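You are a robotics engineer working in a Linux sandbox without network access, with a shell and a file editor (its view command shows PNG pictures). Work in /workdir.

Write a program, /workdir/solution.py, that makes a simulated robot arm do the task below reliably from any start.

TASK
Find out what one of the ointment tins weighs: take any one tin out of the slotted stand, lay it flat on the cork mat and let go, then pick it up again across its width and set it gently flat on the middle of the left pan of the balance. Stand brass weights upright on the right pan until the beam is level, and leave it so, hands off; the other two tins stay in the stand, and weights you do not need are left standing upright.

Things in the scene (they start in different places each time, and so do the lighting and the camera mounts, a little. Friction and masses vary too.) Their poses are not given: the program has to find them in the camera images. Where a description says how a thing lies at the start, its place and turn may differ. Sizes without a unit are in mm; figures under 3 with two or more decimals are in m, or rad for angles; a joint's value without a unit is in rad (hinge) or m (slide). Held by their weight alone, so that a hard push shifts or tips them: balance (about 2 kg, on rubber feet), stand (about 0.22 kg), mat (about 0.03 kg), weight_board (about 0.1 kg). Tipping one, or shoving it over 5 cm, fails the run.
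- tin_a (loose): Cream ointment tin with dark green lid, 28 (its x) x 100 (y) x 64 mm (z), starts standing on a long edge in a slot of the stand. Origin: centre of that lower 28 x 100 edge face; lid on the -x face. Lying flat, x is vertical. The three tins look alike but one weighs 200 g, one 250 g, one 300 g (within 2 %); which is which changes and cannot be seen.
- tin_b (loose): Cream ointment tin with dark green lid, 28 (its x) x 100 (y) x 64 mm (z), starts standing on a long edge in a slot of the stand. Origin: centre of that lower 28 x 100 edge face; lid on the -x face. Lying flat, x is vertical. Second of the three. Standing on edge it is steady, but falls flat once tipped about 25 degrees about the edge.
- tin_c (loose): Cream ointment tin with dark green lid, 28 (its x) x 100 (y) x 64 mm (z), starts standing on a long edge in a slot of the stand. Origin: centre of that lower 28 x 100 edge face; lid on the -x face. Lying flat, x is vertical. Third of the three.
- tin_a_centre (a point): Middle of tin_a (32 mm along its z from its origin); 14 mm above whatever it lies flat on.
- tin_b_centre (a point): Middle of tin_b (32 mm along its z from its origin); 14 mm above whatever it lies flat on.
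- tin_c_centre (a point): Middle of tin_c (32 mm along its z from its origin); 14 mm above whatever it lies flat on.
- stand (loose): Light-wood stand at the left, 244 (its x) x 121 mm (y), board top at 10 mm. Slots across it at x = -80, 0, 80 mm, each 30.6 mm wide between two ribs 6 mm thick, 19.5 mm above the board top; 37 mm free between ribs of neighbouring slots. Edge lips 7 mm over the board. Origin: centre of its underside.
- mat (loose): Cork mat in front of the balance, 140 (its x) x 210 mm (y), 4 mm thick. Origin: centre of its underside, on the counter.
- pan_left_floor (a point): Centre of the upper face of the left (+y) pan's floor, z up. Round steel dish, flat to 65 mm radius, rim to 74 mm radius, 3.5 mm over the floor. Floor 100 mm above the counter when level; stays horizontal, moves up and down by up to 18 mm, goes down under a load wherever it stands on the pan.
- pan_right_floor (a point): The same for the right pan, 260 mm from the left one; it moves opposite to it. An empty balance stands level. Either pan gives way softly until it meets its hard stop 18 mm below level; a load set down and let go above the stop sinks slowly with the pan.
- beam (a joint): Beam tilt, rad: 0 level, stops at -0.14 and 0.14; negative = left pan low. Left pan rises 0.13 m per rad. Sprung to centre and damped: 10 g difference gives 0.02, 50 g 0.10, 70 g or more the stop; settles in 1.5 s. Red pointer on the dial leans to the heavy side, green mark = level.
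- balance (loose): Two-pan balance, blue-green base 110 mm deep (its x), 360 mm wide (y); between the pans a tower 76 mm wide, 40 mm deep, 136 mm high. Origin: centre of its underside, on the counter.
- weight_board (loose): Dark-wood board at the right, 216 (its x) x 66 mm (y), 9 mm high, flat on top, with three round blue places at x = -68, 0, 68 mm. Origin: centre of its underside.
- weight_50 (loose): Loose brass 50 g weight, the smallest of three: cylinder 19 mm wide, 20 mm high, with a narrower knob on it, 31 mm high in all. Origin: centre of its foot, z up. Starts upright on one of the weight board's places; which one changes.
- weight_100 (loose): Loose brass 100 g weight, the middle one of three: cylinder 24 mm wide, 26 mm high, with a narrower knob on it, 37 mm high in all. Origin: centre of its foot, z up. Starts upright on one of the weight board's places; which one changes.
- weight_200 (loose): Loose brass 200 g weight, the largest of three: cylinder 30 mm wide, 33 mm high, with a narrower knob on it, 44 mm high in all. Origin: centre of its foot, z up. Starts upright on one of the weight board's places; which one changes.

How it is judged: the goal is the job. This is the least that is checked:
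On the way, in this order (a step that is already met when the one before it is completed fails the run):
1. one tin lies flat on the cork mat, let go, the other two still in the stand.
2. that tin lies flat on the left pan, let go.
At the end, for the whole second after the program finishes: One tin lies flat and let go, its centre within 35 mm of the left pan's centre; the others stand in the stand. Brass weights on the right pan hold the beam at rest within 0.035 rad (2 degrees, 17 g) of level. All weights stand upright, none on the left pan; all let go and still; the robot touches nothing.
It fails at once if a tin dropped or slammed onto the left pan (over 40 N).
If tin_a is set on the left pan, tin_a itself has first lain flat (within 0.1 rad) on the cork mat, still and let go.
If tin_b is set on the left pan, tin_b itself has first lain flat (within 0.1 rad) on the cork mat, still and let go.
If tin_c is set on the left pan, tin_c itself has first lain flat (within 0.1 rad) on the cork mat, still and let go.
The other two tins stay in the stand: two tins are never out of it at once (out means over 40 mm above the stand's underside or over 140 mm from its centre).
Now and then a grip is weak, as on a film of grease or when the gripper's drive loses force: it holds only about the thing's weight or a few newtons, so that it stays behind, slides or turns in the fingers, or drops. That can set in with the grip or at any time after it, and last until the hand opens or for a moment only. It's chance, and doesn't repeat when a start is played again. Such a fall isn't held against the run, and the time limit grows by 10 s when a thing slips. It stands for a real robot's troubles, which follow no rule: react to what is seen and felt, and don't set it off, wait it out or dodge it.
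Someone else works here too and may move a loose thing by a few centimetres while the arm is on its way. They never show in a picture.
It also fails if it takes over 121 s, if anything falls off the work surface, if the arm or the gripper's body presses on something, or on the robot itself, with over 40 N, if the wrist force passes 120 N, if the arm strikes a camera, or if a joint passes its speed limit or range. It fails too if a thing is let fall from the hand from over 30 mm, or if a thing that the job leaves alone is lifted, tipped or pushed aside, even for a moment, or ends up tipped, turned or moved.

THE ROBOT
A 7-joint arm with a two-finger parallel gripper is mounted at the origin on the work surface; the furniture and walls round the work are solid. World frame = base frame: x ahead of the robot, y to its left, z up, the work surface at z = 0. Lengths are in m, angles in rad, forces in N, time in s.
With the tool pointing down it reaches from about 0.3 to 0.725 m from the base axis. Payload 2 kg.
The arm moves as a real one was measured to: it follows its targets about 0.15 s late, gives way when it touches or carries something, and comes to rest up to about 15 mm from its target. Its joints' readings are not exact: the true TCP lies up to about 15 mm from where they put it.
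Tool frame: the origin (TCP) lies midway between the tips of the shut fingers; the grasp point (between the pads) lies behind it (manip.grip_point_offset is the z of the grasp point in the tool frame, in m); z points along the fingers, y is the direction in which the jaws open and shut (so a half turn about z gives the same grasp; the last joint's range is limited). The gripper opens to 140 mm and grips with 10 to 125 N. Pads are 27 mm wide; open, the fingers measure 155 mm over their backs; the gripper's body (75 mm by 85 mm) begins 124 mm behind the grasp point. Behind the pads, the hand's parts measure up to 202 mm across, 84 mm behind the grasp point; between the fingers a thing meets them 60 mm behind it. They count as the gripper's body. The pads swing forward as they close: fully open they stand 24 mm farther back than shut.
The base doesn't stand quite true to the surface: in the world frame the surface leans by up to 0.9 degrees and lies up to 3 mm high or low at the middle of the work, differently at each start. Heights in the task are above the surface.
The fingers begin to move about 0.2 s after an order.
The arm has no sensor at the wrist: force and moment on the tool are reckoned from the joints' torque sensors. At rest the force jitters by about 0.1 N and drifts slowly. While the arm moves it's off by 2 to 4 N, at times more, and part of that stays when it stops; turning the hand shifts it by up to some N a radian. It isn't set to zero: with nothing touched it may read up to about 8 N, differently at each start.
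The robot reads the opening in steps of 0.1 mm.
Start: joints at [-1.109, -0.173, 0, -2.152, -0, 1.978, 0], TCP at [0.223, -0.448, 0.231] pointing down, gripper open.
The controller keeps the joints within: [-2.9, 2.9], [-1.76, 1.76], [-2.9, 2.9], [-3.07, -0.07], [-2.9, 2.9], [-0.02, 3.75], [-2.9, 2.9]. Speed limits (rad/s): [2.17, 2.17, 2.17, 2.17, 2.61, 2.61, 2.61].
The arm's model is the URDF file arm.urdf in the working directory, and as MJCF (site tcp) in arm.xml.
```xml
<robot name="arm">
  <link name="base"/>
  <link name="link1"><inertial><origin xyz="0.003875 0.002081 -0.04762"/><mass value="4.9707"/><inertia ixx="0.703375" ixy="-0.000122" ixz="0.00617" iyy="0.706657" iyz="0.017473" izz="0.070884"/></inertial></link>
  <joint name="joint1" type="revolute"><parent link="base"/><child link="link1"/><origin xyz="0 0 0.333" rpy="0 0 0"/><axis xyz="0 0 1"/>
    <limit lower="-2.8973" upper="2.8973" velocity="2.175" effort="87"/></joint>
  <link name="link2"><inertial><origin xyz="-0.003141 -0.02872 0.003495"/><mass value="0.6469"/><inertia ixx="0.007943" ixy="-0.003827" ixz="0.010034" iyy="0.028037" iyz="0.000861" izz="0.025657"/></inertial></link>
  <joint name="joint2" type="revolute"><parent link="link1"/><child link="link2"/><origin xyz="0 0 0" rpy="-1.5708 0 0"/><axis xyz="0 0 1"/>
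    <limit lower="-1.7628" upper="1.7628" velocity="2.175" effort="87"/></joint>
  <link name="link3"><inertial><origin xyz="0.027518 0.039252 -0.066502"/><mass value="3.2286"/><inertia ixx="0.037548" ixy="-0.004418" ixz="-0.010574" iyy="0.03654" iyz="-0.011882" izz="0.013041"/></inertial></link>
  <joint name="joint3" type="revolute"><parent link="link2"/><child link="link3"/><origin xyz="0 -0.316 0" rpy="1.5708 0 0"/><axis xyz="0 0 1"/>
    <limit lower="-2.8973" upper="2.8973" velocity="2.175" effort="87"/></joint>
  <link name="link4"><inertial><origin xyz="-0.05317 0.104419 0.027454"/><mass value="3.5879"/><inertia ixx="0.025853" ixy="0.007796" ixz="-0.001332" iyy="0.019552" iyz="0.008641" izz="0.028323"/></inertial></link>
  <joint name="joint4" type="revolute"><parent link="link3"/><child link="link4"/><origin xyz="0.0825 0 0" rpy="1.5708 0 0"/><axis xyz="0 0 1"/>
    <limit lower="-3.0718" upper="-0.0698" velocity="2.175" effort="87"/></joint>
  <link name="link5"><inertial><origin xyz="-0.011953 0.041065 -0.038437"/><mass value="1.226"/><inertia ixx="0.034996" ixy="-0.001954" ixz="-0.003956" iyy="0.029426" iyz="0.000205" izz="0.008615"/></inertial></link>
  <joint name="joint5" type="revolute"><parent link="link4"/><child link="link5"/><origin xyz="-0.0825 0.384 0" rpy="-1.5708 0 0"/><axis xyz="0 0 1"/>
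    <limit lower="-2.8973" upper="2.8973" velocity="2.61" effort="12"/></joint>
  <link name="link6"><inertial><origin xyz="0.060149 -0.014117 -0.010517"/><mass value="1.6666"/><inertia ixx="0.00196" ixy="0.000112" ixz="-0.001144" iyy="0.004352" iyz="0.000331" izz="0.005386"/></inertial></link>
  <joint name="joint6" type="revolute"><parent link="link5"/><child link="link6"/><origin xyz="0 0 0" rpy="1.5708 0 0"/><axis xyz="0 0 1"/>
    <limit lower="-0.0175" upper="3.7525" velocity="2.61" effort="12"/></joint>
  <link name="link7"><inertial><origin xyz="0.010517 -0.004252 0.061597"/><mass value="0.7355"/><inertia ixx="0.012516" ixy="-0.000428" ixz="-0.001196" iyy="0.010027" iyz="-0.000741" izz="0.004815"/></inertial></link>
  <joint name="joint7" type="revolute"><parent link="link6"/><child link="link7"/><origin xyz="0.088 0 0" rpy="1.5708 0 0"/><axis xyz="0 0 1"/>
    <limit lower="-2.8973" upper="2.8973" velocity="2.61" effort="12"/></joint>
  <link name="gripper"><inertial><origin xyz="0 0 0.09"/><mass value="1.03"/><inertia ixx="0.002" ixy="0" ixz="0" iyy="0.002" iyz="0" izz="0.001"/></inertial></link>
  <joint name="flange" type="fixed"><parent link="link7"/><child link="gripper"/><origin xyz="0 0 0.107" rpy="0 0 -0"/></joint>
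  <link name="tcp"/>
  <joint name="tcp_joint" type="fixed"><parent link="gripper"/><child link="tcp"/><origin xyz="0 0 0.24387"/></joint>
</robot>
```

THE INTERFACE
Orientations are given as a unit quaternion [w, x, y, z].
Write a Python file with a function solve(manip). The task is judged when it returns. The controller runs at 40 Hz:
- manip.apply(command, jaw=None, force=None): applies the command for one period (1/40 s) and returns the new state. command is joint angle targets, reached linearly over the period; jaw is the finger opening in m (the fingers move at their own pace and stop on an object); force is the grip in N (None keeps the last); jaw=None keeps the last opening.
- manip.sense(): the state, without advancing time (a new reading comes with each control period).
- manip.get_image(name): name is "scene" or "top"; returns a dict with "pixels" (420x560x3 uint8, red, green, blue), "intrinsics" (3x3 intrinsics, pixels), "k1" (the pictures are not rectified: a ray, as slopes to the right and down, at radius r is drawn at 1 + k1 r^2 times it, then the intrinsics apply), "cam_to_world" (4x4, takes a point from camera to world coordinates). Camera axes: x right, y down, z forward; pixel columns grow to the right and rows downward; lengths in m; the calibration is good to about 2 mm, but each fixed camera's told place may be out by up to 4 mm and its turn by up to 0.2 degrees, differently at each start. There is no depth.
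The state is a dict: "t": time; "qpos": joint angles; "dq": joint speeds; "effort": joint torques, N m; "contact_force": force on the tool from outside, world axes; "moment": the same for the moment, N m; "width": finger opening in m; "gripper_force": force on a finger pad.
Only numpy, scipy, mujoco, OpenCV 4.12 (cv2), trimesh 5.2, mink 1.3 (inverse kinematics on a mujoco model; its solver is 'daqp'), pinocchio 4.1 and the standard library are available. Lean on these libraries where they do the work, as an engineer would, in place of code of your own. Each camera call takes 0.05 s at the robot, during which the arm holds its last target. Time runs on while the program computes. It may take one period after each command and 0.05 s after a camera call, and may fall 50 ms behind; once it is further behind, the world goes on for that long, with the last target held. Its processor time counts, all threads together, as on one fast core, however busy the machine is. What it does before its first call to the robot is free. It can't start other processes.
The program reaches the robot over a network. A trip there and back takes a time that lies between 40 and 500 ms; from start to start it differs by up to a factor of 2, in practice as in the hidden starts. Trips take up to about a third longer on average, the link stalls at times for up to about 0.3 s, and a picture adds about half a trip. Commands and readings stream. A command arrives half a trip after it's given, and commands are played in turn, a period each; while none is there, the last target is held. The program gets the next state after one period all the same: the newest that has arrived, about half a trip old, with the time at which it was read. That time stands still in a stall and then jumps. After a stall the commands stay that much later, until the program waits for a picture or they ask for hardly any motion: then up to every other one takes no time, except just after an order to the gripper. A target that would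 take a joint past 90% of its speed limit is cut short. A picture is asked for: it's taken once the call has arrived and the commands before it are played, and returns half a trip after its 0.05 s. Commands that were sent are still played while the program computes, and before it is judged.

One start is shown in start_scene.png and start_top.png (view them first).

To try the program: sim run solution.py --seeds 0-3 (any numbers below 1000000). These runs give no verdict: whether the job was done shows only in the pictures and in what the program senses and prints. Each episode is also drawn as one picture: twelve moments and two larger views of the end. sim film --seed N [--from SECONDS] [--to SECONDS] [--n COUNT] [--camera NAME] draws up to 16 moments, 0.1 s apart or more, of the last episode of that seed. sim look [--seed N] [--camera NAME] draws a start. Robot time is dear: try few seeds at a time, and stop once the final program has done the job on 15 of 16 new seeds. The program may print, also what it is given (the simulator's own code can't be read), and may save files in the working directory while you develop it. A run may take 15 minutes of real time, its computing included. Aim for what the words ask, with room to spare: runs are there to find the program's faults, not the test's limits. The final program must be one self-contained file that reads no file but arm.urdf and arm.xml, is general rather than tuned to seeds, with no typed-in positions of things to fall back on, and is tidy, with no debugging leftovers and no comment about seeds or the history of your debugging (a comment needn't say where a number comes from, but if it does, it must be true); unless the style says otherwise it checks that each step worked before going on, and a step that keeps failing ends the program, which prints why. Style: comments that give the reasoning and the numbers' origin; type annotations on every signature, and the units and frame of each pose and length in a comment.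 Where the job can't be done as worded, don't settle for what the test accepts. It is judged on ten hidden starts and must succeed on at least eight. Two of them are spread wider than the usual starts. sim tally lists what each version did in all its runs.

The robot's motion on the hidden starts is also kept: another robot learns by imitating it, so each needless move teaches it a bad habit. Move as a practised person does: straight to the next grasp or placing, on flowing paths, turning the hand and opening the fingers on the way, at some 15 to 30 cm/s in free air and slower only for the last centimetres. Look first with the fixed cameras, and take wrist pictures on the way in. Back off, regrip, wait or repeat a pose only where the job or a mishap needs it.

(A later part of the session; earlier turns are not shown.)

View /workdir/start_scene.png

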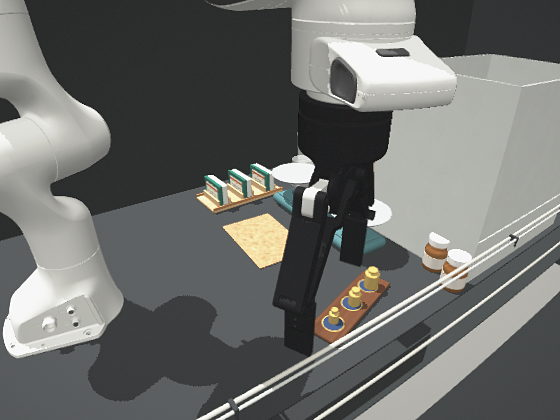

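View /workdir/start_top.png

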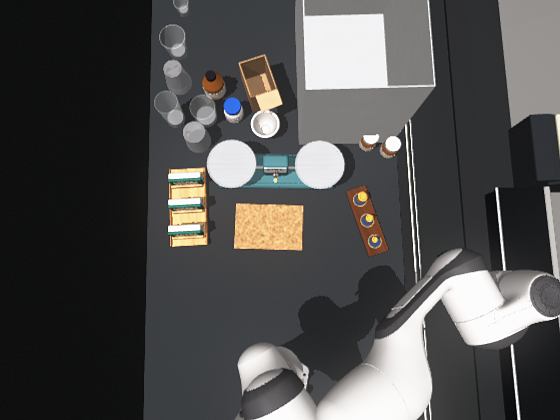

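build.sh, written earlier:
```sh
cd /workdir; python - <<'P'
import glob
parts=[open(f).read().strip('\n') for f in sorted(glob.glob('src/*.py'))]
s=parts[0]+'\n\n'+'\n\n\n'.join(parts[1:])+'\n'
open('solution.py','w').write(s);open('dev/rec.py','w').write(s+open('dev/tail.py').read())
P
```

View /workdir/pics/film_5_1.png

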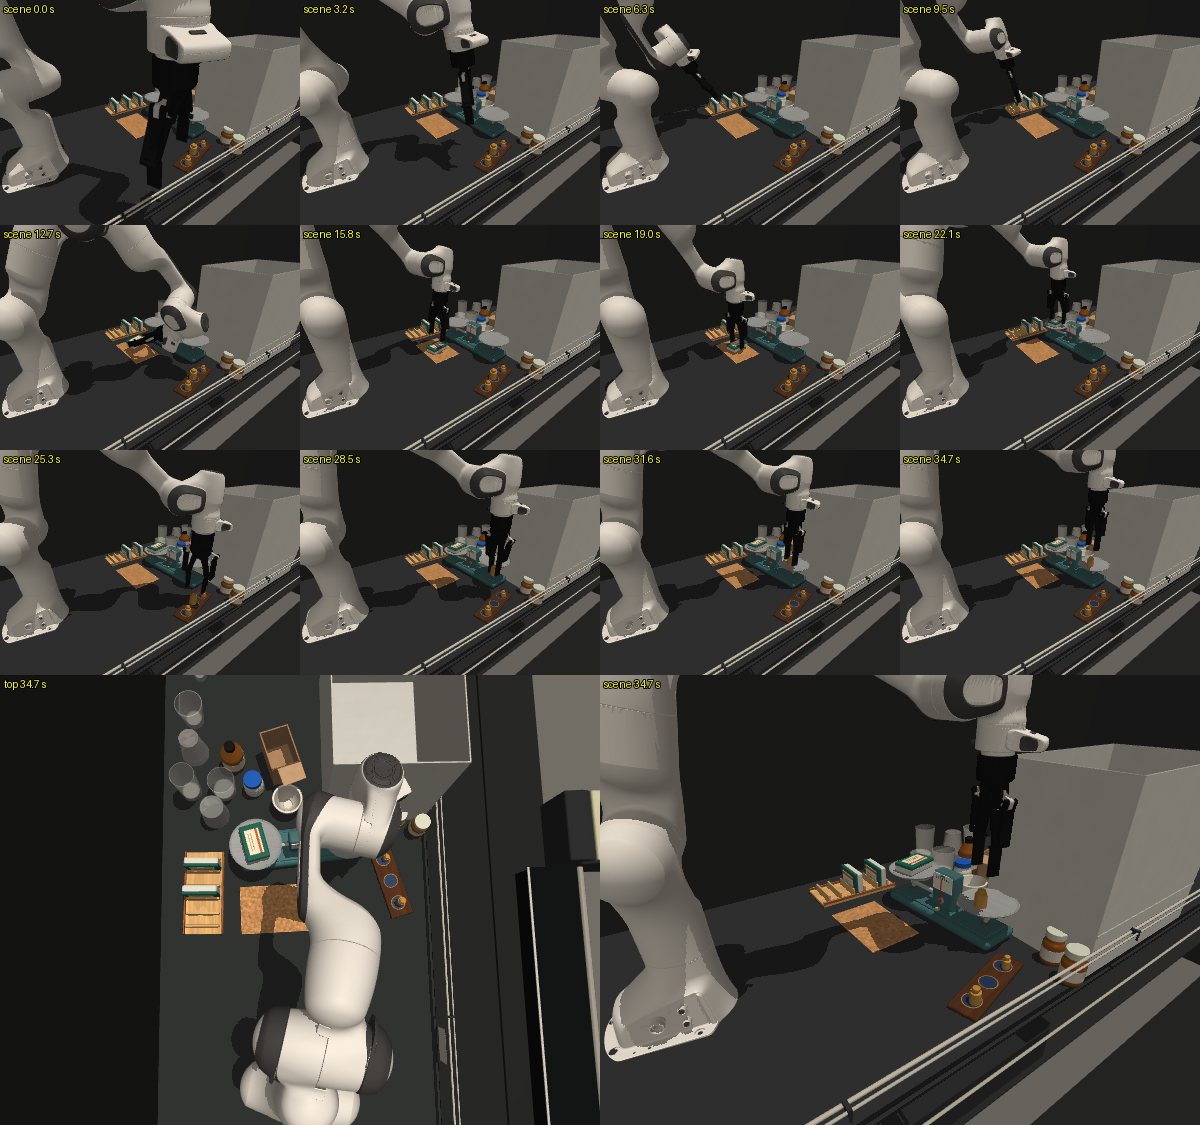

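```bash
cd /workdir; PYTHONPATH=dev python - <<'E'
from ed import ed
ed('20_shapes.py',"box((0, 0, 65), (16, 276, 70))","box((0, 0, 53), (16, 276, 46))")
ed('70_job.py',"        self.busy_with = self.tin\n","        self.mass = TIN_MASSES[-1]  # g; the heaviest until the beam says otherwise\n        self.busy_with = self.tin\n",
("        on_pan = scene.riders","        wanted ="),"        mass = self.mass = min(TIN_MASSES, key=lambda grams: abs(self.tilt_for(grams) - scene.beam))\n",
"    def tin_is_on_pan",'''    def tilt_for(self, tin_mass: int) -> float:
        """The beam's tilt (rad) under what is on the pans now, for a tin of that mass (g)."""
        excess = sum(-side * (WEIGHTS[name][0] if name in WEIGHTS else tin_mass)
                     for pan, side in PANS.items() for name in self.scene.riders(pan))
        return float(np.clip(excess * BEAM_PER_GRAM, -BEAM_STOP, BEAM_STOP))

    def tin_is_on_pan''',
"* Z)\n\n    def place_for","* Z)\n        scene.put_balance(scene.poses[\"balance\"], self.tilt_for(self.mass))\n\n    def place_for",
"np.mean(TIN_MASSES)","np.mean(TIN_MASSES)")
E
cat > dev/sheet.py <<'E'
import cv2,sys,glob,numpy as np,re
v=max(int(re.search(r'film_(\d+)_',f).group(1)) for f in glob.glob('pics/film_*_*.png') if re.match(r'pics/film_\d+_\d+.png',f))
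T=[]
for s in sys.argv[1:]:
    f=max(glob.glob(f'pics/film_*_{s}.png'),key=lambda f:int(f.split('_')[1]) if f.split('_')[1].isdigit() else -1);im=cv2.imread(f);im=np.hstack([im[790:980,140:450],im[800:1050,780:1130][:,:][::1][15:205+0,:]]) if 0 else np.hstack([im[775:1025,140:450],im[800:1050,780:1130]])
    im=(255*(im/255.)**.7).astype(np.uint8);cv2.putText(im,s,(5,20),0,.7,(0,255,255),2);T.append(cv2.resize(im,None,fx=1.4,fy=1.4,interpolation=cv2.INTER_CUBIC))
if len(T)%2:T.append(0*T[0])
cv2.imwrite('pics/sheet.png',np.vstack([np.hstack(T[i:i+2]) for i in range(0,len(T),2)]))
E
sh dev/build.sh; sim run dev/rec.py --seeds 2-5; python dev/sheet.py 2 3 4 5
```

View /workdir/pics/sheet.png

```text
seed 2: ran (44.04 s, 1.96 s of it while the program computed)
  peaks (forces smoothed over 0.04 s; joint_speed as a share of its limit): {'wrist_N': 13.51, 'joint_speed': 0.64}; upsets: ['balance was moved 19 mm at 10.9 s']
  printed:
    The tin weighs 300 g.
    data/r_220348123.pkl
seed 3: ran (49.46 s, 1.77 s of it while the program computed)
  peaks (forces smoothed over 0.04 s; joint_speed as a share of its limit): {'wrist_N': 13.34, 'joint_speed': 0.65}; upsets: ['balance was moved 25 mm at 3.3 s']
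  printed:
    middle tin: it slipped out of the fingers
    The tin weighs 300 g.
    data/r_220354949.pkl
seed 4: ran (49.12 s, 2.33 s of it while the program computed)
  peaks (forces smoothed over 0.04 s; joint_speed as a share of its limit): {'wrist_N': 11.62, 'joint_speed': 0.64}
  printed:
    The tin weighs 250 g.
    data/r_220348810.pkl
seed 5: ran (45.84 s, 2.5 s of it while the program computed)
  peaks (forces smoothed over 0.04 s; joint_speed as a share of its limit): {'wrist_N': 13.66, 'joint_speed': 0.61}
  printed:
    The tin weighs 250 g.
    data/r_220345144.pkl
seed 2 drawn, picture: /workdir/pics/film_9_2.png
seed 3 drawn, picture: /workdir/pics/film_9_3.png
seed 4 drawn, picture: /workdir/pics/film_9_4.png
seed 5 drawn, picture: /workdir/pics/film_9_5.png
4 run
```

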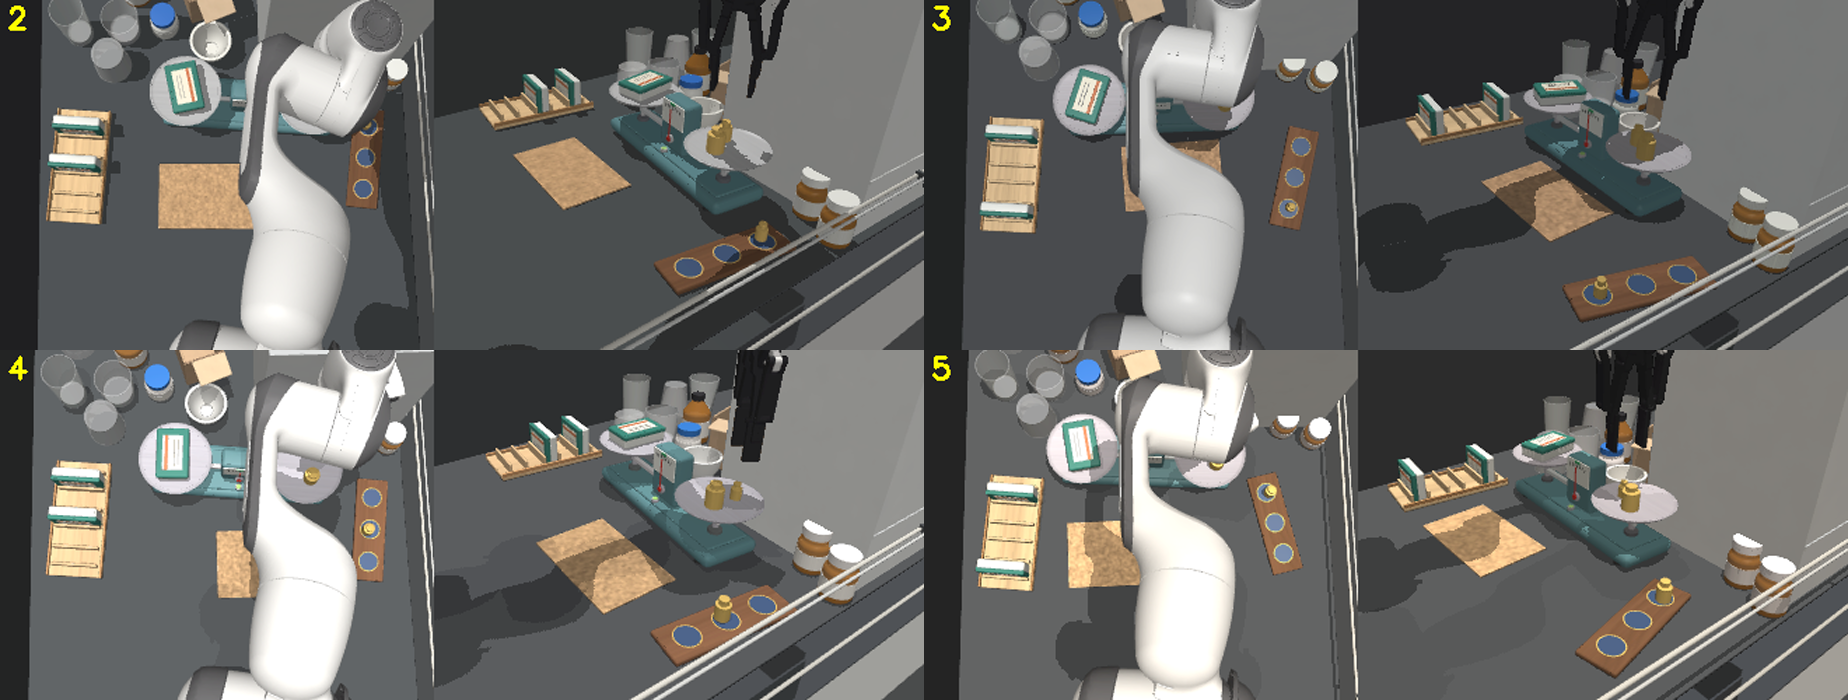

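```bash
cd /workdir; for r in 220348123 220354949; do python dev/ev.py data/r_$r.pkl x; echo; done; for r in 220348810 220345144; do python dev/ev.py data/r_$r.pkl x | grep -E "track|open_|await|sight"; echo; done
```

```text
  0.0 p1 sight_hand  119ms d=[8.2, 7.0, -5.2] [0.77]
  0.0 p1 survey      1421ms  [0.91, 0.49, 0.92, 0.95, 0.95, 0.54, 0.54, 0.43, 0.39, 0.84, 0.61, 0.6]
  0.0 p1 plan_grasp    3ms near tin cost 0.030 [417.6, 318.6, 27.8] yaw -5 tilt 30 
  0.0 p1 plan_grasp    7ms middle tin cost 0.030 [497.8, 312.1, 27.8] yaw -5 tilt 30 
  0.0 p1 plan_grasp    4ms far tin cost 0.030 [578.1, 305.0, 27.8] yaw -5 tilt 30 
  0.0 p1 plan_grasp    4ms near tin cost 0.030 [417.6, 318.6, 27.8] yaw -5 tilt 30 
  5.8 p2 look          6ms ('scene',) err [0.3, 0.1, 0.1, -0.3, -1.8, -0.8] w=132.0 gf=0.0 
  5.8 p2 sight_hand   42ms d=[0.6, 0.3, 1.7] [0.61]
  5.8 p2 track        20ms stand True d=[-0.3, 0.6, 0.0] beam 0.000 [0.79]
  5.8 p2 track         8ms near tin True d=[-0.2, -0.8, 0.0] beam 0.000 [0.75]
  5.8 p2 plan_grasp    4ms near tin cost 0.000 [416.5, 316.7, 27.8] yaw -5 tilt 30 
  7.7 p2 await_grip    6ms w=98.2 gf=57.2 err [1.8, 1.4, 0.8, 1.0, -3.6, 2.0] 
  7.7 p2 plan_place  235ms near tin mat cost 0.095 [419.4, 50.1, 12.7] yaw -80 tilt -60 
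 11.7 p3 look          5ms ('top',) err [0.3, -2.2, -2.0, -7.0, -1.4, 2.8] w=98.2 gf=57.2 
 11.7 p3 sight_hand   49ms d=[0.1, 0.2, -0.9] [0.62]
 11.7 p3 track_held   10ms near tin [-1.0, 0.0, 0.3, -0.0, 37.3, -0.0] [0.84]
 11.7 p3 track         8ms mat True d=[-0.1, 0.2, 0.0] beam 0.000 [0.96]
 11.7 p3 plan_place   27ms near tin mat cost 0.007 [410.2, 48.0, 12.5] yaw -80 tilt -62 
 13.0 p3 open_fingers   3ms err [0.7, -2.2, 2.9, -4.4, -4.1, 3.8] 
 13.0 p3 plan_grasp   18ms near tin cost 0.047 [412.4, 35.3, 7.4] yaw 10 tilt 0 
 15.7 p4 look          4ms ('scene',) err [0.6, -1.1, 0.1, -1.9, -1.5, 2.1] w=96.0 gf=0.0 
 15.7 p4 sight_hand   33ms d=[0.0, 0.0, 0.1] [0.67]
 15.7 p4 track         7ms mat True d=[-0.7, -0.7, 0.0] beam 0.000 [0.91]
 15.7 p4 track         8ms near tin True d=[2.5, -3.0, 0.0] beam 0.000 [0.89]
 15.7 p4 plan_grasp    6ms near tin cost 0.001 [414.3, 31.5, 7.4] yaw 11 tilt 0 
 17.3 p4 await_grip    6ms w=61.7 gf=53.3 err [1.0, -1.2, 0.7, -2.0, -3.5, -0.1] 
 17.3 p4 plan_place    9ms near tin left pan cost 0.040 [609.2, 81.5, 104.1] yaw 11 tilt 0 
 19.5 p5 look          4ms ('scene',) err [-1.2, 0.4, -0.7, 1.0, 4.4, 1.1] w=61.7 gf=52.8 
 19.5 p5 sight_hand   34ms d=[-0.0, 0.1, -0.2] [0.68]
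 19.5 p5 track_held    8ms near tin [1.1, 0.0, 0.0, -0.0, 17.9, -0.0] [0.66]
 19.5 p5 track        23ms left pan True d=[17.2, -7.9, -0.4] beam -0.003 [0.38, 0.74, 0.15]
 19.5 p5 plan_place    7ms near tin left pan cost 0.004 [625.3, 73.4, 103.7] yaw 11 tilt -1 
 21.0 p5 open_fingers   3ms err [1.1, -0.3, -0.1, 1.1, -1.9, -2.6] 
 21.0 p5 plan_grasp   14ms 200 g weight cost 0.002 [497.8, -302.4, 15.6] yaw 15 tilt 0 
 23.7 p6 look          4ms ('scene',) err [0.1, -0.3, -0.4, 2.0, 0.3, -0.3] w=62.0 gf=0.0 
 23.7 p6 sight_hand   39ms d=[0.0, 0.3, 0.2] [0.71]
 23.7 p6 track        19ms board True d=[1.5, 0.9, 0.0] beam -0.140 [0.57, 0.57, 0.57]
 23.7 p6 track         8ms 200 g weight True d=[-2.0, -1.2, 0.0] beam -0.140 [0.85]
 23.7 p6 plan_grasp    7ms 200 g weight cost 0.000 [497.3, -302.5, 15.6] yaw 15 tilt 0 
 25.4 p6 await_grip    5ms w=28.3 gf=29.8 err [0.1, -0.6, -0.4, -0.1, -0.5, -1.5] 
 25.4 p6 plan_place   17ms 200 g weight right pan cost 0.040 [574.2, -195.3, 124.3] yaw 15 tilt 0 
 27.5 p7 look          4ms ('scene',) err [-0.1, -1.6, -0.3, -1.4, 3.0, -4.6] w=28.3 gf=29.4 
 27.5 p7 sight_hand   38ms d=[0.1, 0.2, 0.2] [0.7]
 27.5 p7 track_held    4ms 200 g weight [-0.2, 0.0, -1.1, 0.0, 15.5, 0.0] [0.81]
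 27.5 p7 track        27ms right pan True d=[0.7, -0.1, -0.4] beam -0.137 [0.78, 0.31, 0.27]
 27.5 p7 plan_place   11ms 200 g weight right pan cost 0.021 [573.0, -181.1, 122.8] yaw 15 tilt -1 
 28.9 p7 open_fingers   4ms err [0.9, -0.1, 2.4, 1.1, -3.5, -0.3] 
 31.0 p8 look          4ms ('scene',) err [1.5, 1.3, -1.1, 4.8, 0.3, 0.8] w=60.3 gf=0.0 
 31.0 p8 track        25ms balance True d=[-0.1, -0.1, 0.0] beam -0.137 [0.77, 0.31, 0.28]
 31.0 p8 track        23ms board True d=[0.0, -0.7, 0.0] beam -0.137 [0.6, 0.6, 0.6]
 31.0 p8 track        35ms near tin True d=[4.7, 4.5, 0.0] beam -0.137 [0.83, 0.83, 0.82]
 31.0 p8 track         4ms 50 g weight True d=[-1.4, -0.4, 0.0] beam -0.137 [0.84]
 31.0 p8 track         3ms 100 g weight True d=[-2.7, -1.5, 0.0] beam -0.137 [0.76]
 31.0 p8 track         4ms 200 g weight True d=[2.4, 1.2, 0.0] beam -0.137 [0.85]
 31.0 p8 plan_grasp    8ms 100 g weight cost 0.000 [418.6, -300.1, 15.9] yaw 15 tilt 0 
 33.0 p9 look          5ms ('scene',) err [-0.7, -0.4, -0.3, 0.2, 1.0, 0.3] w=55.9 gf=0.0 
 33.0 p9 sight_hand   50ms d=[0.1, -0.0, 0.1] [0.71]
 33.0 p9 track        31ms board True d=[0.0, 0.2, 0.0] beam -0.137 [0.58, 0.58, 0.58]
 33.0 p9 track         7ms 100 g weight True d=[-0.2, -0.7, 0.0] beam -0.137 [0.76]
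 33.0 p9 plan_grasp   11ms 100 g weight cost 0.000 [418.4, -300.8, 15.9] yaw 15 tilt 0 
 34.7 p9 await_grip    7ms w=21.9 gf=29.9 err [0.1, -0.8, -0.0, -0.2, -0.4, -1.2] 
 34.7 p9 plan_place   95ms 100 g weight right pan cost 0.080 [612.1, -209.3, 124.6] yaw -30 tilt 0 
 37.5 p10 look          5ms ('scene',) err [0.9, -1.2, -0.5, -1.9, 0.6, -0.6] w=21.9 gf=29.7 
 37.5 p10 sight_hand   50ms d=[0.1, -0.1, -0.2] [0.69]
 37.5 p10 track_held   87ms 100 g weight [3.5, 0.0, 0.7, 0.0, 177.6, -0.0] [0.0, 0.14, 0.16, 0.1, 0.09, 0.0, 0.0, 0.0, 0.8, 0.26, 0.11, 0.08]
 37.5 p10 track        35ms right pan True d=[0.2, 0.1, -0.1] beam -0.136 [0.79, 0.3, 0.28]
 37.5 p10 plan_place  199ms 100 g weight right pan cost 0.087 [618.8, -159.9, 125.7] yaw -150 tilt -10 
 40.6 p10 open_fingers   5ms err [-1.3, -0.7, -0.3, -3.0, 5.3, -1.0] 
 42.6 p11 look          5ms ('scene',) err [-0.8, -0.9, -1.8, -1.4, 7.1, 2.1] w=53.8 gf=0.0 
 42.6 p11 track        23ms balance True d=[-0.3, -0.5, 0.0] beam -0.002 [0.32, 0.78, 0.32]
 42.6 p11 track        23ms board True d=[0.0, -0.3, 0.0] beam -0.002 [0.59, 0.59, 0.6]
 42.6 p11 track         7ms near tin True d=[0.0, 0.3, 0.0] beam -0.002 [0.81]
 42.6 p11 track         4ms 50 g weight True d=[0.0, 0.2, 0.0] beam -0.002 [0.85]
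 42.6 p11 track         3ms 100 g weight True d=[-1.0, 1.0, 0.0] beam -0.002 [0.83]
 42.6 p11 track        15ms 200 g weight True d=[0.1, 0.1, 0.0] beam -0.002 [0.6, 0.6, 0.28]

  0.0 p1 sight_hand  101ms d=[7.6, 4.7, -3.1] [0.74]
  0.0 p1 survey      1074ms  [0.85, 0.45, 0.84, 0.96, 0.96, 0.47, 0.55, 0.38, 0.41, 0.83, 0.83, 0.83]
  0.0 p1 plan_grasp    7ms near tin cost 0.081 [386.0, 295.0, 27.8] yaw -4 tilt -30 
  0.0 p1 plan_grasp    8ms middle tin cost 0.031 [473.1, 292.3, 27.8] yaw -4 tilt 30 
  0.0 p1 plan_grasp    3ms far tin cost 0.031 [553.3, 288.5, 27.8] yaw -4 tilt 30 
  0.0 p1 plan_grasp    4ms middle tin cost 0.031 [473.1, 292.3, 27.8] yaw -4 tilt 30 
  5.5 p2 look          6ms ('scene',) err [0.3, 0.2, 0.2, -0.8, -1.7, -0.3] w=132.0 gf=0.0 
  5.5 p2 sight_hand   46ms d=[-0.3, -0.9, -0.9] [0.53]
  5.5 p2 track        23ms stand True d=[-0.4, 0.9, 0.0] beam 0.000 [0.77]
  5.5 p2 track         4ms middle tin True d=[1.2, 2.5, 0.0] beam 0.000 [0.76]
  5.5 p2 plan_grasp    7ms middle tin cost 0.000 [473.3, 296.2, 27.8] yaw -3 tilt 30 
  7.4 p2 await_grip    5ms w=98.4 gf=56.9 err [1.7, 1.0, 0.9, 0.2, -4.0, 0.8] 
  7.4 p2 plan_place  226ms middle tin mat cost 0.123 [455.6, -13.8, 12.7] yaw -93 tilt -60 
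 11.7 p3 look          4ms ('top',) err [-0.1, -2.3, -2.3, -7.7, 0.4, 2.9] w=98.4 gf=56.7 
 11.7 p3 sight_hand   30ms d=[0.5, -0.0, 0.0] [0.6]
 11.7 p3 track_held    7ms middle tin [-0.5, 0.0, -1.8, 0.0, 106.7, 0.0] [0.87]
 11.7 p3 track         4ms mat True d=[0.4, 0.2, 0.0] beam 0.000 [0.91]
 11.7 p3 plan_place   27ms middle tin mat cost 0.015 [468.7, -32.3, 13.0] yaw -108 tilt -66 
 13.3 p3 open_fingers   3ms err [0.1, -1.6, 4.5, -7.0, -6.6, 2.3] 
 13.3 p3 plan_grasp    6ms middle tin cost 0.047 [463.9, -46.7, 7.4] yaw -18 tilt 0 
 16.2 p4 look          5ms ('scene',) err [1.1, -0.8, -1.1, -0.5, 0.6, -0.2] w=96.0 gf=0.0 
 16.2 p4 sight_hand   45ms d=[-0.1, 0.3, 0.1] [0.71]
 16.2 p4 track         8ms mat True d=[-0.5, 0.5, 0.0] beam 0.000 [0.91]
 16.2 p4 track        59ms middle tin True d=[0.5, -4.1, 0.0] beam 0.000 [0.86, 0.85, 0.86]
 16.2 p4 plan_grasp    8ms middle tin cost 0.000 [464.2, -50.2, 7.4] yaw -19 tilt 0 
 17.9 p4 await_grip    7ms w=61.7 gf=53.4 err [1.1, -0.4, 0.7, -1.7, -3.3, 0.1] 
 17.9 p4 plan_place    4ms middle tin left pan cost 0.043 [619.3, 99.5, 104.1] yaw -19 tilt 0 
 19.3 p5 look          4ms ('scene',) err [3.3, 3.6, 6.2, -0.7, 1.5, -1.1] w=0.0 gf=0.0 
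 19.3 p5 is_still_there   7ms middle tin True [0.87]
 19.3 p5 plan_grasp    7ms middle tin cost 0.000 [464.8, -51.4, 7.4] yaw -18 tilt 0 
 21.2 p6 look          4ms ('scene',) err [0.3, -0.5, 0.2, 0.0, -1.1, -1.1] w=96.0 gf=0.0 
 21.2 p6 sight_hand   33ms d=[-0.1, 0.1, 0.0] [0.72]
 21.2 p6 track         4ms mat True d=[-0.0, 0.0, 0.0] beam 0.000 [0.9]
 21.2 p6 track         7ms middle tin True d=[-0.4, -0.9, 0.0] beam 0.000 [0.85]
 21.2 p6 plan_grasp    7ms middle tin cost 0.000 [464.5, -52.2, 7.4] yaw -18 tilt 0 
 22.8 p6 await_grip    5ms w=61.8 gf=53.3 err [0.9, -0.9, 0.6, -1.1, -3.7, -0.2] 
 22.8 p6 plan_place    6ms middle tin left pan cost 0.043 [619.5, 99.6, 104.0] yaw -18 tilt 0 
 25.3 p7 look          4ms ('scene',) err [0.9, -0.1, -0.8, -0.8, 0.2, 0.1] w=61.7 gf=52.9 
 25.3 p7 sight_hand   33ms d=[-0.0, 0.2, -0.0] [0.57]
 25.3 p7 track_held    8ms middle tin [1.4, 0.0, 1.3, 0.0, 8.5, -0.0] [0.6]
 25.3 p7 track        27ms left pan True d=[-11.1, 22.6, -0.8] beam -0.006 [0.25, 0.71, 0.23]
 25.3 p7 plan_place    7ms middle tin left pan cost 0.005 [607.2, 122.7, 104.5] yaw -18 tilt -0 
 26.8 p7 open_fingers   3ms err [0.7, -0.1, -0.3, -2.2, -1.8, 1.9] 
 26.8 p7 plan_grasp    9ms 200 g weight cost 0.002 [458.3, -311.8, 15.6] yaw -15 tilt 0 
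 29.8 p8 look          4ms ('scene',) err [0.2, -1.0, -0.4, 0.1, 0.3, 0.2] w=62.0 gf=0.0 
 29.8 p8 sight_hand   41ms d=[-0.0, 0.1, 0.1] [0.75]
 29.8 p8 track        23ms board True d=[0.8, 0.2, 0.0] beam -0.140 [0.51, 0.51, 0.29]
 29.8 p8 track         4ms 200 g weight True d=[-1.8, -1.3, 0.0] beam -0.140 [0.76]
 29.8 p8 plan_grasp    7ms 200 g weight cost 0.000 [457.4, -312.9, 15.6] yaw -15 tilt 0 
 31.6 p8 await_grip    8ms w=28.2 gf=29.9 err [0.6, -1.0, 0.0, -0.9, -1.8, -1.1] 
 31.6 p8 plan_place   11ms 200 g weight right pan cost 0.056 [589.1, -150.6, 124.8] yaw -15 tilt 0 
 33.7 p9 look          4ms ('scene',) err [-0.7, -0.3, -0.1, 0.5, 3.3, -0.8] w=28.2 gf=29.5 
 33.7 p9 sight_hand   40ms d=[0.1, 0.1, -0.0] [0.7]
 33.7 p9 track_held    4ms 200 g weight [1.8, 0.0, 1.1, 0.0, 16.9, 0.0] [0.85]
 33.7 p9 track        27ms right pan True d=[0.8, -0.1, -0.4] beam -0.137 [0.62, 0.33, 0.24]
 33.7 p9 plan_place    7ms 200 g weight right pan cost 0.014 [588.5, -150.4, 125.5] yaw -15 tilt -1 
 35.1 p9 open_fingers   4ms err [1.1, -0.9, 2.6, -2.8, -3.5, -0.6] 
 37.2 p10 look          4ms ('scene',) err [1.3, -0.4, -1.0, -0.1, 0.7, -0.3] w=60.1 gf=0.0 
 37.2 p10 track        34ms balance True d=[0.0, 0.0, 0.0] beam -0.139 [0.6, 0.33, 0.26]
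 37.2 p10 track        31ms board True d=[0.1, -0.2, 0.0] beam -0.139 [0.5, 0.5, 0.49]
 37.2 p10 track        47ms middle tin True d=[5.7, 7.1, 0.0] beam -0.139 [0.75, 0.75, 0.76]
 37.2 p10 track         7ms 50 g weight True d=[-1.5, -1.3, 0.0] beam -0.139 [0.79]
 37.2 p10 track         4ms 100 g weight True d=[-0.6, -0.1, 0.0] beam -0.139 [0.73]
 37.2 p10 track         4ms 200 g weight True d=[1.2, -1.0, 0.0] beam -0.139 [0.81]
 37.2 p10 plan_grasp   16ms 100 g weight cost 0.000 [525.6, -318.7, 15.9] yaw -15 tilt 0 
 39.4 p11 look          4ms ('scene',) err [0.1, -0.8, -0.4, -0.4, -0.2, -0.4] w=55.9 gf=0.0 
 39.4 p11 sight_hand   35ms d=[0.1, 0.2, 0.1] [0.73]
 39.4 p11 track        23ms board True d=[-0.1, -0.3, 0.0] beam -0.139 [0.48, 0.48, 0.33]
 39.4 p11 track         4ms 100 g weight True d=[-0.5, -0.1, 0.0] beam -0.139 [0.74]
 39.4 p11 plan_grasp   11ms 100 g weight cost 0.000 [525.1, -319.1, 15.9] yaw -15 tilt 0 
 41.1 p11 await_grip    8ms w=21.9 gf=29.9 err [0.6, -1.1, -0.1, -1.2, -1.3, -1.2] 
 41.1 p11 plan_place  135ms 100 g weight right pan cost 0.117 [612.2, -108.6, 124.7] yaw -120 tilt 0 
 44.4 p12 look          4ms ('scene',) err [-0.8, -1.2, -0.8, -3.3, 4.3, -1.4] w=21.9 gf=29.6 
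 44.4 p12 sight_hand   52ms d=[0.1, 0.1, -0.0] [0.68]
 44.4 p12 track_held   12ms 100 g weight [-0.3, 0.0, 0.9, 0.0, 6.1, -0.0] [0.76]
 44.4 p12 track        35ms right pan True d=[-0.1, 0.1, -0.4] beam -0.135 [0.7, 0.33, 0.25]
 44.4 p12 plan_place    7ms 100 g weight right pan cost 0.014 [612.1, -108.8, 125.2] yaw -120 tilt -0 
 46.0 p12 open_fingers   3ms err [-0.5, -1.1, 0.2, -7.1, 3.0, -1.1] 
 47.9 p13 look          4ms ('scene',) err [-0.1, -0.7, -1.4, -4.9, 5.8, -1.1] w=53.8 gf=0.0 
 47.9 p13 track        26ms balance True d=[0.0, 0.5, 0.0] beam -0.002 [0.33, 0.75, 0.3]
 47.9 p13 track        19ms board True d=[-0.1, -0.6, 0.0] beam -0.002 [0.53, 0.53, 0.31]
 47.9 p13 track         7ms middle tin True d=[-0.9, -2.1, 0.0] beam -0.002 [0.74]
 47.9 p13 track         4ms 50 g weight True d=[0.1, 0.3, 0.0] beam -0.002 [0.77]
 47.9 p13 track         3ms 100 g weight True d=[0.3, 0.2, 0.0] beam -0.002 [0.77]
 47.9 p13 track        15ms 200 g weight True d=[1.2, 1.1, 0.0] beam -0.002 [0.57, 0.57, 0.3]

  0.0 p1 sight_hand   95ms d=[5.0, 4.6, -3.4] [0.73]
  6.6 p2 sight_hand   31ms d=[0.0, 0.0, 0.0] [0.39]
  6.6 p2 track        20ms stand True d=[0.9, 2.2, 0.0] beam 0.000 [0.77]
  6.6 p2 track         3ms near tin True d=[-0.6, 0.0, 0.0] beam 0.000 [0.74]
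  8.4 p2 await_grip    5ms w=98.1 gf=56.4 err [1.8, 1.3, 0.8, 1.4, -3.3, 1.2] 
 16.1 p3 sight_hand   38ms d=[-1.7, 1.6, -3.1] [0.65]
 16.1 p3 track_held    8ms near tin [4.0, 0.0, -3.3, -0.0, -33.6, 0.0] [0.88]
 16.1 p3 track         4ms mat True d=[-0.1, -0.0, 0.0] beam 0.000 [0.95]
 17.6 p3 open_fingers   6ms err [2.2, -0.7, 9.5, -0.3, 0.5, 6.2] 
 20.4 p4 sight_hand   35ms d=[-0.5, 0.2, -0.5] [0.71]
 20.4 p4 track         4ms mat True d=[0.3, 1.3, 0.0] beam 0.000 [0.92]
 20.4 p4 track         7ms near tin True d=[1.3, 0.2, 0.0] beam 0.000 [0.88]
 22.0 p4 await_grip    4ms w=62.0 gf=53.0 err [0.9, -1.0, 0.6, -1.5, -3.3, -0.4] 
 24.8 p5 sight_hand   47ms d=[-0.0, 0.3, -0.4] [0.61]
 24.8 p5 track_held   11ms near tin [-0.3, 0.0, -1.9, -0.0, 8.5, 0.0] [0.6]
 24.8 p5 track        35ms left pan True d=[1.8, 1.6, 0.0] beam 0.000 [0.25, 0.83, 0.83]
 26.3 p5 open_fingers   6ms err [0.8, 0.5, -0.0, 2.5, -2.0, 0.7] 
 29.3 p6 sight_hand   39ms d=[0.0, -0.0, 0.0] [0.71]
 29.3 p6 track        19ms board True d=[2.2, 9.4, -0.0] beam -0.140 [0.5, 0.49, 0.56]
 29.3 p6 track         7ms 200 g weight True d=[-2.1, -1.6, 0.0] beam -0.140 [0.81]
 31.2 p6 await_grip    8ms w=28.4 gf=29.8 err [0.3, -1.0, 0.0, -1.1, -1.0, -1.1] 
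 33.4 p7 sight_hand   56ms d=[0.1, 0.1, -0.0] [0.67]
 33.4 p7 track_held    5ms 200 g weight [-1.0, 0.0, -2.0, -0.0, -4.5, 0.0] [0.81]
 33.4 p7 track        40ms right pan True d=[0.5, -0.7, -0.5] beam -0.136 [0.76, 0.27, 0.27]
 35.1 p7 open_fingers   5ms err [0.6, -0.8, 2.1, -2.4, -1.8, -3.8] 
 37.3 p8 track        27ms balance True d=[0.0, 0.6, 0.0] beam -0.097 [0.77, 0.67, 0.27]
 37.3 p8 track        24ms board True d=[0.5, 0.1, 0.0] beam -0.097 [0.49, 0.49, 0.42]
 37.3 p8 track        39ms near tin True d=[7.2, 7.5, 0.0] beam -0.097 [0.69, 0.68, 0.7]
 37.3 p8 track        28ms 50 g weight True d=[-3.1, -16.0, 0.0] beam -0.097 [0.2, 0.83, 0.55]
 37.3 p8 track        15ms 100 g weight True d=[-1.8, -9.1, 0.0] beam -0.097 [0.75, 0.75, 0.77]
 37.3 p8 track         8ms 200 g weight True d=[2.4, 1.3, 0.0] beam -0.097 [0.86]
 39.5 p9 sight_hand   51ms d=[0.0, 0.2, -0.1] [0.74]
 39.5 p9 track        35ms board True d=[0.7, -0.1, 0.0] beam -0.097 [0.45, 0.45, 0.44]
 39.5 p9 track         3ms 50 g weight True d=[-1.2, -0.5, 0.0] beam -0.097 [0.8]
 41.3 p9 await_grip    9ms w=16.6 gf=30.2 err [0.3, -1.1, -0.7, -1.3, -0.9, -1.5] 
 43.8 p10 sight_hand   35ms d=[0.1, 0.0, -0.1] [0.65]
 43.8 p10 track_held   63ms 50 g weight None [0.0, 0.05, 0.03, 0.01, 0.01, 0.0, 0.0, 0.0, 0.25, 0.17, 0.04, 0.08]
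 43.8 p10 track        23ms right pan True d=[-0.1, -0.1, 0.1] beam -0.098 [0.76, 0.55, 0.26]
 45.4 p10 open_fingers   6ms err [0.7, -0.5, 0.0, -1.4, -1.1, -1.9] 
 47.6 p11 track        23ms balance True d=[0.0, 0.1, 0.0] beam 0.004 [0.29, 0.76, 0.29]
 47.6 p11 track        23ms board True d=[-1.0, 0.1, 0.0] beam 0.004 [0.48, 0.48, 0.46]
 47.6 p11 track        35ms near tin True d=[-0.5, 0.6, 0.0] beam 0.004 [0.65, 0.65, 0.66]
 47.6 p11 track         4ms 50 g weight True d=[0.9, 2.4, 0.0] beam 0.004 [0.75]
 47.6 p11 track         3ms 100 g weight True d=[0.3, -0.0, 0.0] beam 0.004 [0.77]
 47.6 p11 track         3ms 200 g weight True d=[0.5, 0.3, 0.0] beam 0.004 [0.86]

  0.0 p1 sight_hand   99ms d=[8.4, 5.5, -3.8] [0.74]
  6.4 p2 sight_hand   31ms d=[-0.3, -1.2, -1.1] [0.5]
  6.4 p2 track        22ms stand True d=[0.3, 2.4, 0.0] beam 0.000 [0.76]
  6.4 p2 track         1ms middle tin True d=[-0.2, -1.5, 0.0] beam 0.000 [0.76]
  8.2 p2 await_grip    5ms w=98.4 gf=56.5 err [1.7, 0.8, 0.9, -0.6, -4.2, 0.6] 
 12.5 p3 sight_hand   33ms d=[0.4, -0.4, -1.0] [0.65]
 12.5 p3 track_held   12ms middle tin [0.0, 0.0, -0.9, 0.0, 37.8, 0.0] [0.89]
 12.5 p3 track         4ms mat True d=[-0.2, 0.3, 0.0] beam 0.000 [0.94]
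 14.0 p3 open_fingers   4ms err [1.1, -1.7, 1.3, -4.1, -1.8, 1.6] 
 16.8 p4 sight_hand   33ms d=[-0.1, 0.2, -0.0] [0.65]
 16.8 p4 track         7ms mat True d=[0.5, -0.2, 0.0] beam 0.000 [0.94]
 16.8 p4 track         8ms middle tin True d=[1.0, -3.8, 0.0] beam 0.000 [0.87]
 18.6 p4 await_grip    5ms w=61.7 gf=53.3 err [1.0, -0.4, 0.8, 0.2, -3.5, 0.9] 
 20.9 p5 sight_hand   33ms d=[-0.0, 0.3, -0.2] [0.63]
 20.9 p5 track_held    8ms middle tin [0.7, 0.0, 0.5, 0.0, 11.9, -0.0] [0.63]
 20.9 p5 track        27ms left pan True d=[0.5, 0.7, 0.4] beam 0.003 [0.25, 0.8, 0.26]
 22.4 p5 open_fingers   5ms err [0.9, 0.9, 0.4, 2.7, -1.7, 1.8] 
 25.4 p6 sight_hand   53ms d=[-0.1, 0.2, 0.0] [0.71]
 25.4 p6 track        27ms board True d=[1.9, 0.7, 0.0] beam -0.140 [0.49, 0.5, 0.5]
 25.4 p6 track        23ms 200 g weight True d=[-6.3, -3.8, 0.0] beam -0.140 [0.68, 0.68, 0.66]
 27.3 p6 await_grip    7ms w=28.2 gf=29.8 err [0.3, -0.8, -0.2, -0.2, -1.0, -1.3] 
 29.4 p7 sight_hand   39ms d=[0.2, -0.0, -0.1] [0.68]
 29.4 p7 track_held    3ms 200 g weight [4.5, 0.0, 2.0, -0.0, -56.2, 0.0] [0.82]
 29.4 p7 track        23ms right pan True d=[0.5, -0.4, -1.1] beam -0.131 [0.82, 0.32, 0.31]
 31.0 p7 open_fingers   4ms err [0.6, -0.5, 1.8, -1.4, -2.3, -0.8] 
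 33.0 p8 track        27ms balance True d=[-0.2, -0.2, 0.0] beam -0.092 [0.81, 0.8, 0.3]
 33.0 p8 track        19ms board True d=[-0.0, 0.3, 0.0] beam -0.092 [0.51, 0.51, 0.51]
 33.0 p8 track        35ms middle tin True d=[3.5, 3.6, 0.0] beam -0.092 [0.72, 0.72, 0.72]
 33.0 p8 track         7ms 50 g weight True d=[-3.3, -1.4, 0.0] beam -0.092 [0.73]
 33.0 p8 track        23ms 100 g weight True d=[-3.1, -2.5, 0.0] beam -0.092 [0.6, 0.62, 0.62]
 33.0 p8 track         3ms 200 g weight True d=[-0.7, -2.9, 0.0] beam -0.092 [0.83]
 35.3 p9 sight_hand   51ms d=[0.1, -0.0, 0.1] [0.73]
 35.3 p9 track        19ms board True d=[-0.1, -0.3, 0.0] beam -0.092 [0.62, 0.62, 0.62]
 35.3 p9 track        15ms 50 g weight True d=[0.5, 0.8, 0.0] beam -0.092 [0.6, 0.6, 0.4]
 37.1 p9 await_grip    8ms w=16.2 gf=30.2 err [-0.0, -0.9, -0.0, -1.2, -0.5, -1.2] 
 40.6 p10 sight_hand   53ms d=[0.1, 0.1, -0.0] [0.62]
 40.6 p10 track_held    5ms 50 g weight [1.2, 0.0, 2.7, -0.0, 7.1, 0.0] [0.67]
 40.6 p10 track        39ms right pan True d=[0.2, 0.2, 0.0] beam -0.092 [0.81, 0.81, 0.29]
 42.1 p10 open_fingers   6ms err [-0.5, -1.2, -0.2, -4.7, 2.6, -3.5] 
 44.2 p11 track        26ms balance True d=[-0.0, 0.2, 0.0] beam 0.008 [0.29, 0.83, 0.28]
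 44.2 p11 track        24ms board True d=[0.1, 0.3, 0.0] beam 0.008 [0.51, 0.51, 0.51]
 44.2 p11 track         7ms middle tin True d=[-1.4, -1.4, 0.0] beam 0.008 [0.74]
 44.2 p11 track        12ms 50 g weight True d=[-4.3, -4.6, 0.0] beam 0.008 [0.75, 0.75, 0.44]
 44.2 p11 track        11ms 100 g weight True d=[-0.2, -0.3, 0.0] beam 0.008 [0.64, 0.64, 0.59]
 44.2 p11 track         4ms 200 g weight True d=[-0.4, -0.0, 0.0] beam 0.008 [0.71]
```

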